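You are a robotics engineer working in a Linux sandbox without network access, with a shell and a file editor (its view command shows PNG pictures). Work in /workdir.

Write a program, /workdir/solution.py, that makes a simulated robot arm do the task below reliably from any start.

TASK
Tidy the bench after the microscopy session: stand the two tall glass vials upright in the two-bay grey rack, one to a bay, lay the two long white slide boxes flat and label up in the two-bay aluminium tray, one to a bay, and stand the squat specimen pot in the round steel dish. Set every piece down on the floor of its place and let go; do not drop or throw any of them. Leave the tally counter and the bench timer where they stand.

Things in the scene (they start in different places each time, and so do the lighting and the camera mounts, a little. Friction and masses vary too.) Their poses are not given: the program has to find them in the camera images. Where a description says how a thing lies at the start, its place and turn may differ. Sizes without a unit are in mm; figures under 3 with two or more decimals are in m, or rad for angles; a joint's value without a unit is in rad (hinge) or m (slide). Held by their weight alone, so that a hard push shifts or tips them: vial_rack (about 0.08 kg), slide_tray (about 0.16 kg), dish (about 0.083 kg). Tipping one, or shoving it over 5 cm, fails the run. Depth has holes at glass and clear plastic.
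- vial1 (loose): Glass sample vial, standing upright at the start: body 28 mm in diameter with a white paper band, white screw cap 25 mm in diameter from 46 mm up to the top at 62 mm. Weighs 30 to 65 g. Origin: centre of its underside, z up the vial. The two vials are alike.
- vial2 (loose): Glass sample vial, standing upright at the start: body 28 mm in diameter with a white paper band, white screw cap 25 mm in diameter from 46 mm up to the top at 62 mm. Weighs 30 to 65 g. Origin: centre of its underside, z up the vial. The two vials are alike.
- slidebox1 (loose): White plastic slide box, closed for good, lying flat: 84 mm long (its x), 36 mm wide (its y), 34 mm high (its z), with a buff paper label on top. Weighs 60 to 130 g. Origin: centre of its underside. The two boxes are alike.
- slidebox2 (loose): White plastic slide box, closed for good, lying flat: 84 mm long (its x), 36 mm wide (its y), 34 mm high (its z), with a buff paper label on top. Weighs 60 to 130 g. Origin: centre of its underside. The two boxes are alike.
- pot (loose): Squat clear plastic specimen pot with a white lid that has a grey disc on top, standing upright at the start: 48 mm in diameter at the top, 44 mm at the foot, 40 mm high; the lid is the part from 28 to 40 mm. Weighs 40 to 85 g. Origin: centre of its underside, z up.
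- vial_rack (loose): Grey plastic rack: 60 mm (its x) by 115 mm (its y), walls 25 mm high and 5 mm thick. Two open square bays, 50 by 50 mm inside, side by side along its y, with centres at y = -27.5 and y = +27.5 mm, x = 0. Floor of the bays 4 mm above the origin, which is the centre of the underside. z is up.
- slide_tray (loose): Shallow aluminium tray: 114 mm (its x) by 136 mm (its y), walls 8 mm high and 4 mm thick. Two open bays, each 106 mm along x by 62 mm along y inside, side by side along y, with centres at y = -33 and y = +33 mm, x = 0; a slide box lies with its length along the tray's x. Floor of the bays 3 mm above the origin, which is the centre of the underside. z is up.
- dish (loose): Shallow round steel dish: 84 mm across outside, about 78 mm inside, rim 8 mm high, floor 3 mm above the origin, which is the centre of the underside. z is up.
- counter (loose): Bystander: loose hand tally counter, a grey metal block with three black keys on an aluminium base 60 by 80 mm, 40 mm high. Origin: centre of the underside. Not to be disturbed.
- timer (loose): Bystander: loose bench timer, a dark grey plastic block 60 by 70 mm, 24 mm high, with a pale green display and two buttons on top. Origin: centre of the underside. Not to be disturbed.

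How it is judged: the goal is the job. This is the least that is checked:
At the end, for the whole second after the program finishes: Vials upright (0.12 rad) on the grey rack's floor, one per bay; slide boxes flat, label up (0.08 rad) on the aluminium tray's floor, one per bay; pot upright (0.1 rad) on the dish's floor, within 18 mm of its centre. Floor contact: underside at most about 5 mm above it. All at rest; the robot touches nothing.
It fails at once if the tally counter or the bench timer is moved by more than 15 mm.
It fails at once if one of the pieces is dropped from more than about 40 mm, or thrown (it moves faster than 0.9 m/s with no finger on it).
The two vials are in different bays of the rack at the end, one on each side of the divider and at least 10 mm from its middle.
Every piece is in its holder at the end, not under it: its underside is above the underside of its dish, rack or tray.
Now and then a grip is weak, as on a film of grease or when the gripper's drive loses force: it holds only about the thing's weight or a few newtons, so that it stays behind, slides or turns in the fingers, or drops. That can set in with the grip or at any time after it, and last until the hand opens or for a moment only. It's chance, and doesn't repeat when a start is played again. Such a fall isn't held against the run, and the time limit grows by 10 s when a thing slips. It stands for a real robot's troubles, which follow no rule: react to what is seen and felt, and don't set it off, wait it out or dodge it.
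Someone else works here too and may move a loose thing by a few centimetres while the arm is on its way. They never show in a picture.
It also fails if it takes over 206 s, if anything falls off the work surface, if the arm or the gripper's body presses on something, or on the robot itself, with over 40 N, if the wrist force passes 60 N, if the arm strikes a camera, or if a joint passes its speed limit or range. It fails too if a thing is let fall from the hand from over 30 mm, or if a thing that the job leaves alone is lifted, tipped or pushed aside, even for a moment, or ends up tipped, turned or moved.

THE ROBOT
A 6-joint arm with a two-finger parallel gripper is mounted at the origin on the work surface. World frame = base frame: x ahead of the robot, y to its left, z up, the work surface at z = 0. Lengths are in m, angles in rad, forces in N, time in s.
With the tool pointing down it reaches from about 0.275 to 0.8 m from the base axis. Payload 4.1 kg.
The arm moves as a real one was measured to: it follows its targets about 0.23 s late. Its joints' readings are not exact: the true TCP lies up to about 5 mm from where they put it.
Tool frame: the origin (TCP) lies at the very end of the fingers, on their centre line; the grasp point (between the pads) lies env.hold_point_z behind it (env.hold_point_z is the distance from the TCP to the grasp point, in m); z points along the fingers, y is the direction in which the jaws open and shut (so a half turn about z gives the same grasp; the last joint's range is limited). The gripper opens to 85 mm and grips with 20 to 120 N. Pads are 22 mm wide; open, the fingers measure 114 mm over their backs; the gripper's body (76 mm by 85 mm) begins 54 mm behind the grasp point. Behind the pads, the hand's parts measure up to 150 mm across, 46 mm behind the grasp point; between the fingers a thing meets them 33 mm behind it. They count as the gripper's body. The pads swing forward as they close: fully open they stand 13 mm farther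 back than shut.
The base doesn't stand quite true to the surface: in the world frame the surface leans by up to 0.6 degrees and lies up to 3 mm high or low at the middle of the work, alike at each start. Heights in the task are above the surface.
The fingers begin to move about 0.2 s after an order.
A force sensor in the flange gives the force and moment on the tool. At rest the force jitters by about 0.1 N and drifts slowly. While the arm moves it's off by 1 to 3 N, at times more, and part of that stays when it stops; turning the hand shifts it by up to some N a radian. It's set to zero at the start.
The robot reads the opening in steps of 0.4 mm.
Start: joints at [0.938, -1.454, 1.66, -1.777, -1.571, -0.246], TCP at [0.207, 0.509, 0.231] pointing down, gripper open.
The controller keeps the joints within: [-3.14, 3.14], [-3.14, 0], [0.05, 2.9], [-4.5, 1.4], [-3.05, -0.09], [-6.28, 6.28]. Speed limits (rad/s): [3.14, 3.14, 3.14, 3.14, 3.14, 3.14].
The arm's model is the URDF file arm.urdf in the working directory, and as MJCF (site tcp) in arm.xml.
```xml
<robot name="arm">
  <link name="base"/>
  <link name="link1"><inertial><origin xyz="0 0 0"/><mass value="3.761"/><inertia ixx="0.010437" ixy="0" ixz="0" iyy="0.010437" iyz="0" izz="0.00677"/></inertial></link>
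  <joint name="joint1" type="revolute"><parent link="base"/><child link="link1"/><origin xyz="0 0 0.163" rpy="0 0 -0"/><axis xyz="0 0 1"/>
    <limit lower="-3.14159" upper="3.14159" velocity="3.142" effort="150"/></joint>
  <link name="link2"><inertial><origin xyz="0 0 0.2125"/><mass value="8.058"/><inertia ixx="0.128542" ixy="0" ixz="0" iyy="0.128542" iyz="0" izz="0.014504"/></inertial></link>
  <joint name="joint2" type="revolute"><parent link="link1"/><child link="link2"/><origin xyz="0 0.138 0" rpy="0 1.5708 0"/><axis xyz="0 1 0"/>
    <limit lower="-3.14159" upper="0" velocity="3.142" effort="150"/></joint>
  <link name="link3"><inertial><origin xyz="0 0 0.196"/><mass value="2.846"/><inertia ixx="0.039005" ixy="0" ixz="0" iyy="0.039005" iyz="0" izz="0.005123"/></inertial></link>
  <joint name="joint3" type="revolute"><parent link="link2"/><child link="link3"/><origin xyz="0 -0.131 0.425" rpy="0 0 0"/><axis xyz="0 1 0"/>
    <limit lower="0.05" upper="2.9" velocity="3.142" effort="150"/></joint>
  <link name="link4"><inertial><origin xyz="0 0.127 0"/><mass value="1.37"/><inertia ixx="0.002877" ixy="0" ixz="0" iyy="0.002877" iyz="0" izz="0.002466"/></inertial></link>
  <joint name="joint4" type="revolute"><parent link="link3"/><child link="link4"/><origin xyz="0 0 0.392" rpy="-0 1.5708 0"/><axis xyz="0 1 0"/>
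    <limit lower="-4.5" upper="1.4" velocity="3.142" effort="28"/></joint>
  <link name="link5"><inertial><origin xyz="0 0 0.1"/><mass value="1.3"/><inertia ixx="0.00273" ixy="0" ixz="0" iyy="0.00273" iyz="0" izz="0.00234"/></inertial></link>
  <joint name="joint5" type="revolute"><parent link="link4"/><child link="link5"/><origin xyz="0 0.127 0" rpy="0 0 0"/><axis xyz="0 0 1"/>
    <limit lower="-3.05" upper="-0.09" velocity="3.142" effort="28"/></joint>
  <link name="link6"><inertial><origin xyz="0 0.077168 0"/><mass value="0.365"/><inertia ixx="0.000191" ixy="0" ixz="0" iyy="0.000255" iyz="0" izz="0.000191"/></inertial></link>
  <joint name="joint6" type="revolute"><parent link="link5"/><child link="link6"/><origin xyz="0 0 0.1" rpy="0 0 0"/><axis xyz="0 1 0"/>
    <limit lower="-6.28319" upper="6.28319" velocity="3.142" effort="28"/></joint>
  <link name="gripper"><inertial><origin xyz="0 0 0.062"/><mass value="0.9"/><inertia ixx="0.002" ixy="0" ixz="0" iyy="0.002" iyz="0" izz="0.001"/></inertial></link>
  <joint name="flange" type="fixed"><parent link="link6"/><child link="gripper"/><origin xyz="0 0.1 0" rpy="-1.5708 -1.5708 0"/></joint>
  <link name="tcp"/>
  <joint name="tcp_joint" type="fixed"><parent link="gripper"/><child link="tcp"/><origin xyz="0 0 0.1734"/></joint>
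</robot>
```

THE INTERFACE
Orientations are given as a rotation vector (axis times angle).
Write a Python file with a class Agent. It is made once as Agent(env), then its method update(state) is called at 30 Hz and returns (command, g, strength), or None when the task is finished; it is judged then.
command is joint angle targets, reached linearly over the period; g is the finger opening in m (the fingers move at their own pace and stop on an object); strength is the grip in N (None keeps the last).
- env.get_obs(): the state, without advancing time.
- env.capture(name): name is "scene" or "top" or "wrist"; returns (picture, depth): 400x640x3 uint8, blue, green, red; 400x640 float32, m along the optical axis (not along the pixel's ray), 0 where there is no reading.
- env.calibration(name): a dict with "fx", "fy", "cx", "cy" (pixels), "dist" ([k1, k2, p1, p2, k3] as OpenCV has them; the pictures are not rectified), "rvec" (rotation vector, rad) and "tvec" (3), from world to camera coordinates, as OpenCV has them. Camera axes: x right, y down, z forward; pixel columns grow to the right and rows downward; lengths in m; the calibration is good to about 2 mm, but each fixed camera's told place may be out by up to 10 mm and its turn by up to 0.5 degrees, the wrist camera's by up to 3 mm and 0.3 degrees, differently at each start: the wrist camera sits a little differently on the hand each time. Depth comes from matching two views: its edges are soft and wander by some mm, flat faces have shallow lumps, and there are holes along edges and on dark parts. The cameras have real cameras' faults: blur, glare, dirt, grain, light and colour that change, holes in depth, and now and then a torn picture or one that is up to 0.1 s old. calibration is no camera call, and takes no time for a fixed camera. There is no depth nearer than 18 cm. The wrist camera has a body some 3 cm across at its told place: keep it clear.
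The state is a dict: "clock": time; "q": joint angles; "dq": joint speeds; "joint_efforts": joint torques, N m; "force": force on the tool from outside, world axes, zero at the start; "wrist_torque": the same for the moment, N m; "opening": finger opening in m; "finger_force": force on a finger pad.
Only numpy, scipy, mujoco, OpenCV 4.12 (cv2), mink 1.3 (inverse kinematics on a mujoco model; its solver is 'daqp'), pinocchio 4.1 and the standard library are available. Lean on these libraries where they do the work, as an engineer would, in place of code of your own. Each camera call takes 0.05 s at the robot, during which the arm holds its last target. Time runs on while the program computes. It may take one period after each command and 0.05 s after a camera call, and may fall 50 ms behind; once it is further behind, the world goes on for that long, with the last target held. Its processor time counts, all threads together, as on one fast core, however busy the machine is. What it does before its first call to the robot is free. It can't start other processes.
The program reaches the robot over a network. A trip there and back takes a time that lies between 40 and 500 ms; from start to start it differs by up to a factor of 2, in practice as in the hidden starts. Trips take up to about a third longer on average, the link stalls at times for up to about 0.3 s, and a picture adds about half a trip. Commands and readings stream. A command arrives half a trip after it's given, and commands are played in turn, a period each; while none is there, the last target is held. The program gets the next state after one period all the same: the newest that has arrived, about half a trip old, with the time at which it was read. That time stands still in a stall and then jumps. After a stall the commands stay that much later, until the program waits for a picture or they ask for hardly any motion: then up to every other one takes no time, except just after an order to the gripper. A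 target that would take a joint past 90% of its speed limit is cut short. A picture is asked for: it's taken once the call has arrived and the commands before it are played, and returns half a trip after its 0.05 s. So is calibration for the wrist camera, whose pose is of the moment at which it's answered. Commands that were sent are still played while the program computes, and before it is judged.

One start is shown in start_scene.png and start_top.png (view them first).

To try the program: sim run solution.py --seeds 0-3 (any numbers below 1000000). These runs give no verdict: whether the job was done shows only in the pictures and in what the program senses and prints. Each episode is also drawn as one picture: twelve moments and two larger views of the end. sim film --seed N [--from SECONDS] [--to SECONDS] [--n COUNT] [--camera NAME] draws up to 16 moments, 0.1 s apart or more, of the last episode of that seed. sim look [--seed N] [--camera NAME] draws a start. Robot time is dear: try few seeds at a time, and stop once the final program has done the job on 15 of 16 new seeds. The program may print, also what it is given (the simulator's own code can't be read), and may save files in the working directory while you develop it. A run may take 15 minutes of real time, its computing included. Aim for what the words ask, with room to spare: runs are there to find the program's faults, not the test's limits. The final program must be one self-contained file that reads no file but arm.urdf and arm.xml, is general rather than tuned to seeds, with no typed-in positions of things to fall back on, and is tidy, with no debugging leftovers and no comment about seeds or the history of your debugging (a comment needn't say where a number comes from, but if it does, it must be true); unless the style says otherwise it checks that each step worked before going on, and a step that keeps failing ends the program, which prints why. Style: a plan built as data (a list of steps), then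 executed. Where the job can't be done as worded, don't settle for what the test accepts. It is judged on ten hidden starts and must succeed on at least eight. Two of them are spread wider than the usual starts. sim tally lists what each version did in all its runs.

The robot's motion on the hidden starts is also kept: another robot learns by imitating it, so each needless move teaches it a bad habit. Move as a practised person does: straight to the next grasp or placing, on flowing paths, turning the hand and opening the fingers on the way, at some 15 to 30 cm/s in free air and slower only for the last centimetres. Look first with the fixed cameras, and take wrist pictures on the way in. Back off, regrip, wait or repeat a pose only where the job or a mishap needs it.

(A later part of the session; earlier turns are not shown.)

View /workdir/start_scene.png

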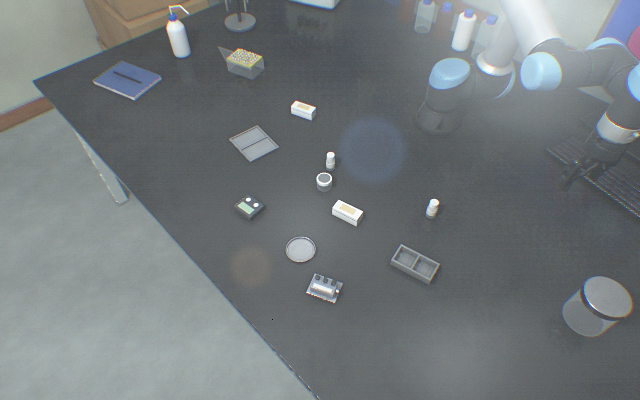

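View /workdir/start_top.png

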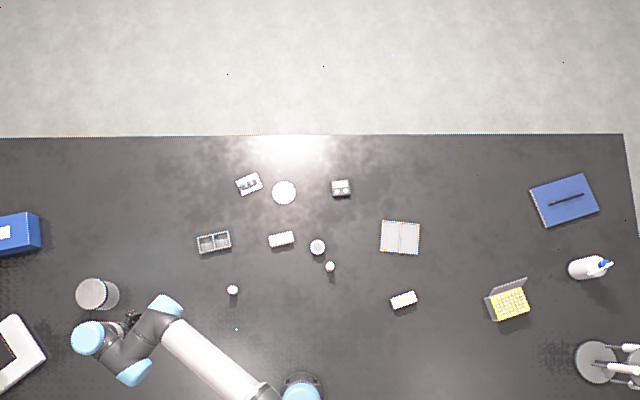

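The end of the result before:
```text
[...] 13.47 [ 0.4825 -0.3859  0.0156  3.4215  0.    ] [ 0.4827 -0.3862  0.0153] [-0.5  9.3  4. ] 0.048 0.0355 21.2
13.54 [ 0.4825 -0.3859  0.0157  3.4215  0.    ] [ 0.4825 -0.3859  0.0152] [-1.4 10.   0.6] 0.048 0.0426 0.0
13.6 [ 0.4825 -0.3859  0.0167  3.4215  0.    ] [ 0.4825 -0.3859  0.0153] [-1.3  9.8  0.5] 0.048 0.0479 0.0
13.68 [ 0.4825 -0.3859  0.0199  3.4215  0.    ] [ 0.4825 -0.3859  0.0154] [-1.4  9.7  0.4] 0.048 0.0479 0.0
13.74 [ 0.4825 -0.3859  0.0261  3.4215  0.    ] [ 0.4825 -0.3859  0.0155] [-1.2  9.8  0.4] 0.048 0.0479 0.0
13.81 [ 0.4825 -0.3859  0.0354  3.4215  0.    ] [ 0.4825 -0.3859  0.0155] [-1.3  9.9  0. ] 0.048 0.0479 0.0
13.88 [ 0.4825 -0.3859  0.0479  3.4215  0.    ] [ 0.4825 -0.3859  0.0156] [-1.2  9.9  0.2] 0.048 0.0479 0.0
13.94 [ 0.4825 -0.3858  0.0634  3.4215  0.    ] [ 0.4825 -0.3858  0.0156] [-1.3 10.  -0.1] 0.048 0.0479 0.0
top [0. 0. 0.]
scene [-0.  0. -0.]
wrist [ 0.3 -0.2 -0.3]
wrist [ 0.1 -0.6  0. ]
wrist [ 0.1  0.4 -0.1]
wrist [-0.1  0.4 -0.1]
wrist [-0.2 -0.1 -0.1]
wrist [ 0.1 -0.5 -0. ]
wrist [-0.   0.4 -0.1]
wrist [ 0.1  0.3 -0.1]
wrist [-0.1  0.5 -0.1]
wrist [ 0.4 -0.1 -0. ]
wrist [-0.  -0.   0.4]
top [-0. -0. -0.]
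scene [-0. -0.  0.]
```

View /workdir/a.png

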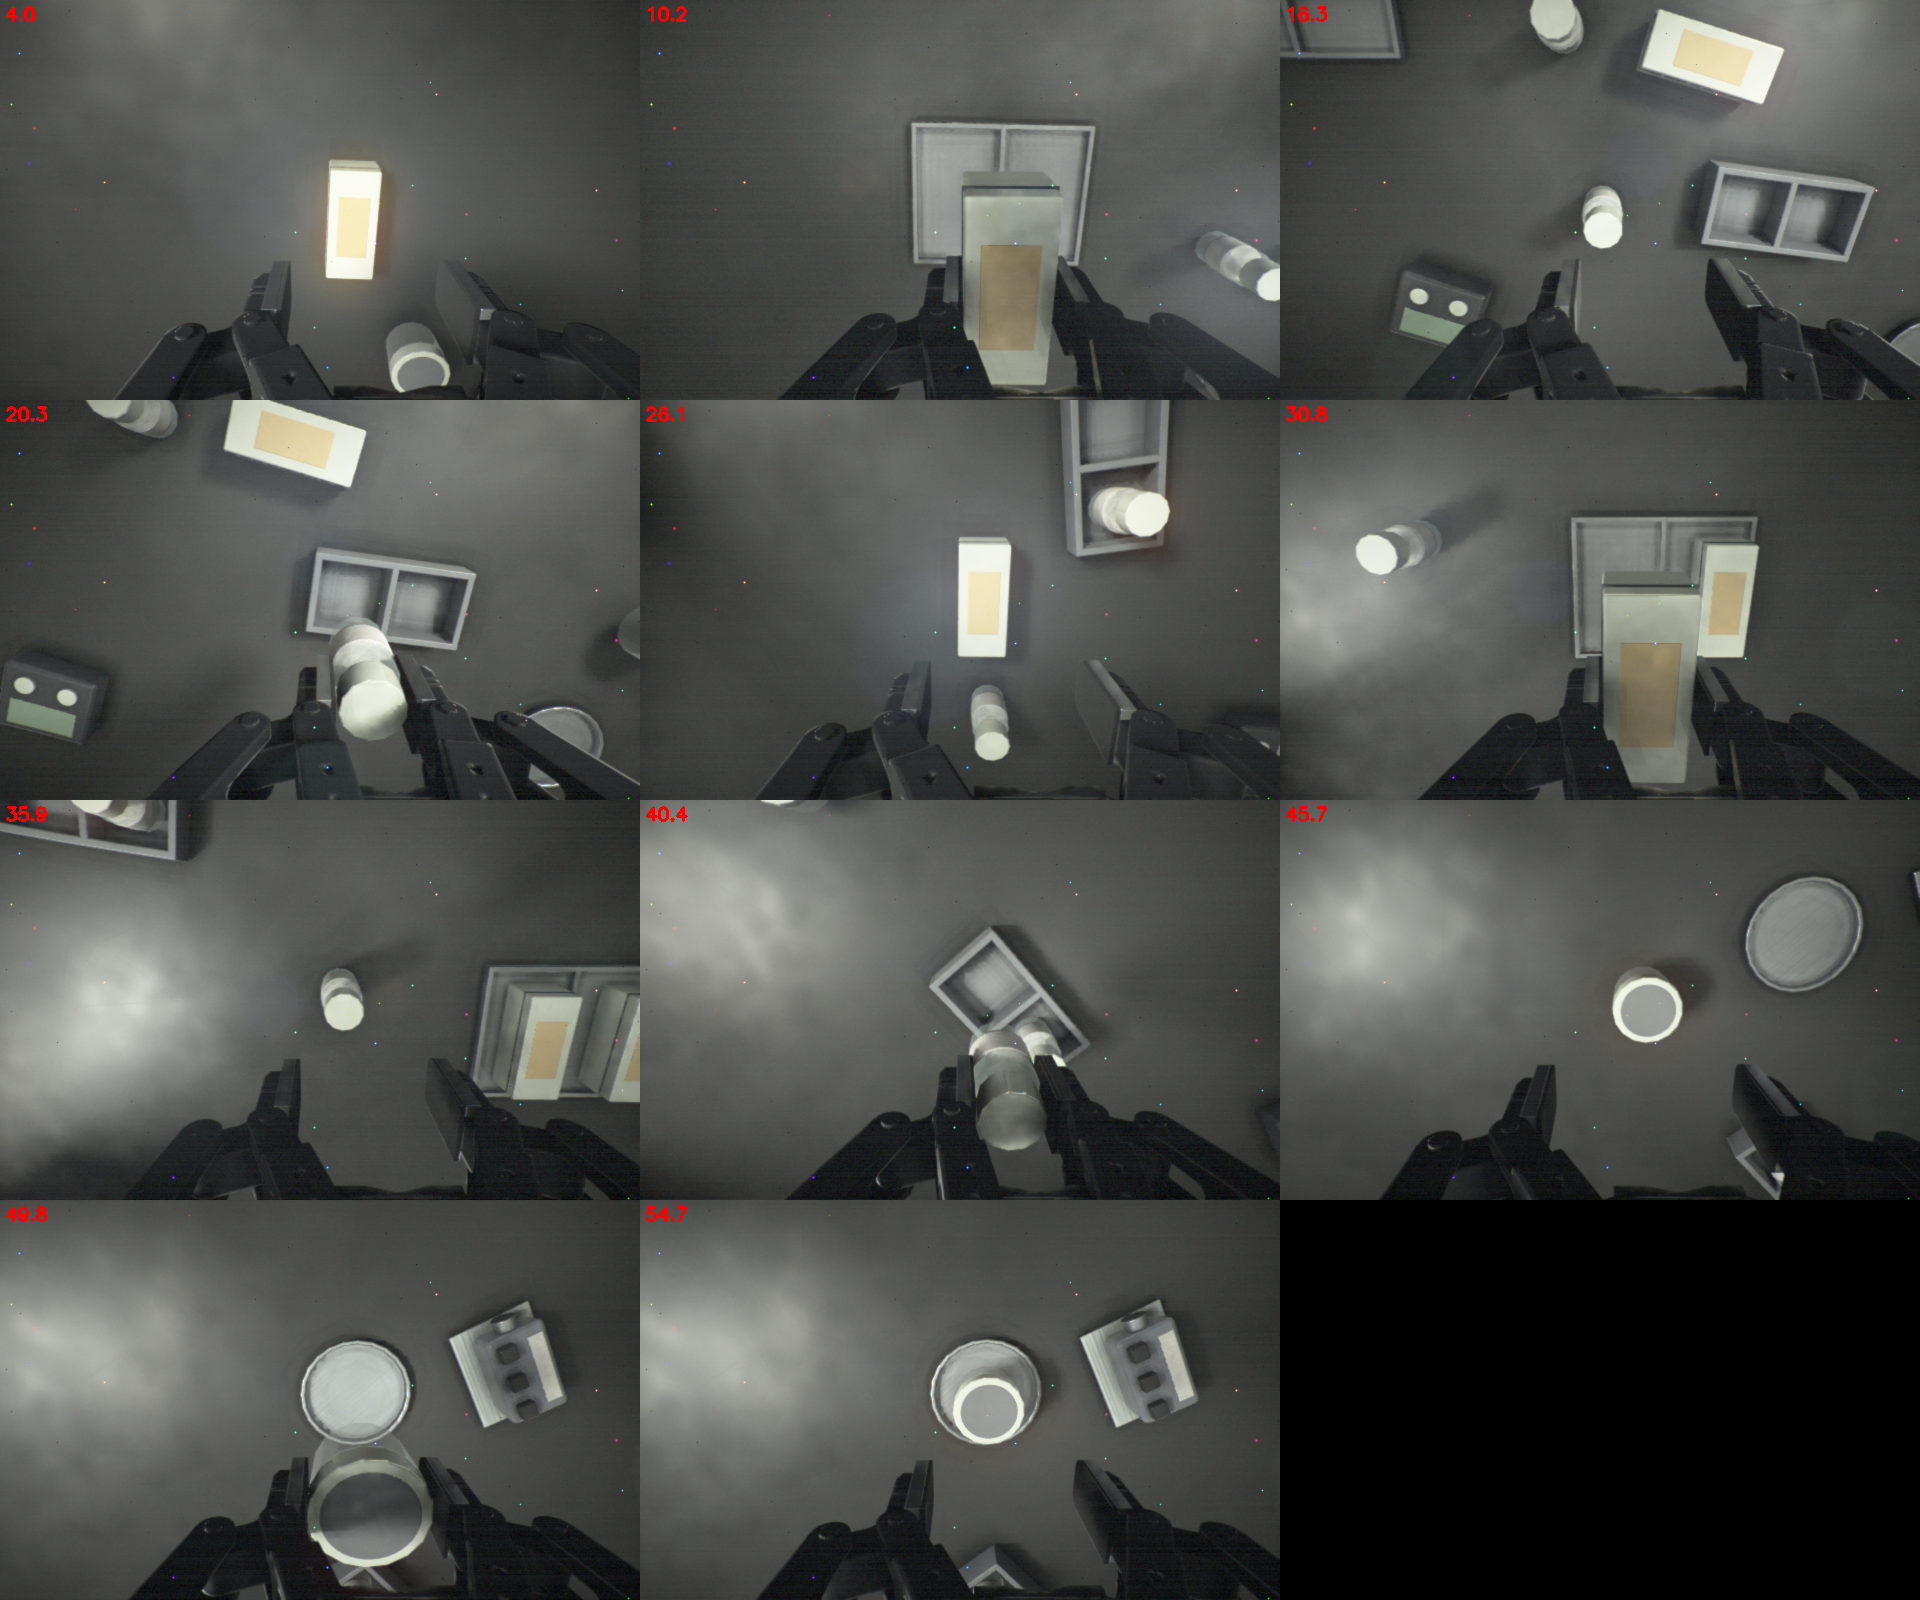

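```bash
cd /workdir; sim run dev.py --seeds 2-9 > o.txt; cat > sm.py <<'E'
import re,sys
for l in open('o.txt'):
    if re.search(r's  (pick|place)',l): continue
    m=re.search(r'saw .* ([\d.]+) share ([\d.]+) moved \[ *(\S+) +(\S+) *\]',l)
    if m and float(m[1])>.68 and float(m[2])>.45 and abs(float(m[3]))+abs(float(m[4]))<25: continue
    m=re.search(r'touch at (\S+)',l)
    if m and abs(float(m[1]))<1.6: continue
    m=re.search(r'gap (\S+)',l)
    if m and float(m[1])>.012: continue
    if 'printed' in l or 'drawn' in l: continue
    print(l.rstrip().replace('peaks (forces smoothed over 0.04 s; joint_speed as a share of its limit): ',''))
E
python sm.py
```

```text
seed 2: ran (52.48 s, 0.7 s of it while the program computed)
  {'wrist_N': 14.35, 'joint_speed': 0.44}; upsets: ['vial1 was moved 19 mm at 7.4 s']
    id 8ede
      48.9 s  check
seed 3: ran (21.47 s, 0.62 s of it while the program computed)
  {'wrist_N': 13.23, 'joint_speed': 0.22}; upsets: ['vial1 was moved 25 mm at 7.4 s']
    id 378e
      18.6 s  the vial slipped out of the fingers
    Stopped: the vial slipped out of the fingers
seed 4: ran (53.85 s, 0.59 s of it while the program computed)
  {'wrist_N': 12.59, 'joint_speed': 0.47}
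    id 235f
      27.4 s    saw rack 1.11 share 0.38 moved [0. 1.]
      50.1 s  check
seed 5: ran (52.88 s, 0.69 s of it while the program computed)
  {'wrist_N': 14.92, 'joint_speed': 0.49}
    id 8270
      24.3 s    gap 0.012 grip 0.0472 20.2 [-0.9 -1.3  4.6]
      49.1 s  check
seed 6: ran (54.0 s, 0.59 s of it while the program computed)
  {'wrist_N': 11.4, 'joint_speed': 0.44}
    id 4ffe
      28.1 s    saw dish 0.85 share 0.70 moved [ 9. 17.]
      38.2 s    saw tray 0.62 share 0.54 moved [-1.  2.]
      47.6 s    saw rack 1.02 share 0.44 moved [2. 1.]
      50.5 s  check
seed 7: ran (51.91 s, 0.56 s of it while the program computed)
  {'wrist_N': 12.72, 'joint_speed': 0.52}
    id 3336
       8.2 s    saw tray 0.89 share 0.42 moved [ 6. 12.]
      10.1 s    touch at 1.8 cmd 0.2
      48.0 s  check
seed 8: ran (56.65 s, 0.98 s of it while the program computed)
  {'wrist_N': 12.12, 'joint_speed': 0.47}; upsets: ['vial1 was moved 16 mm at 3.4 s']
    id 7ffd
       4.0 s    saw vial 1.02 share 1.00 moved [12. 22.]
      12.7 s    touch at -3.5 cmd -5.0
      52.7 s  check
seed 9: ran (56.03 s, 0.8 s of it while the program computed)
  {'wrist_N': 10.85, 'joint_speed': 0.43}; upsets: ['vial1 was moved 22 mm at 8.2 s']
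    id 5780
      52.5 s  check
8 run
```

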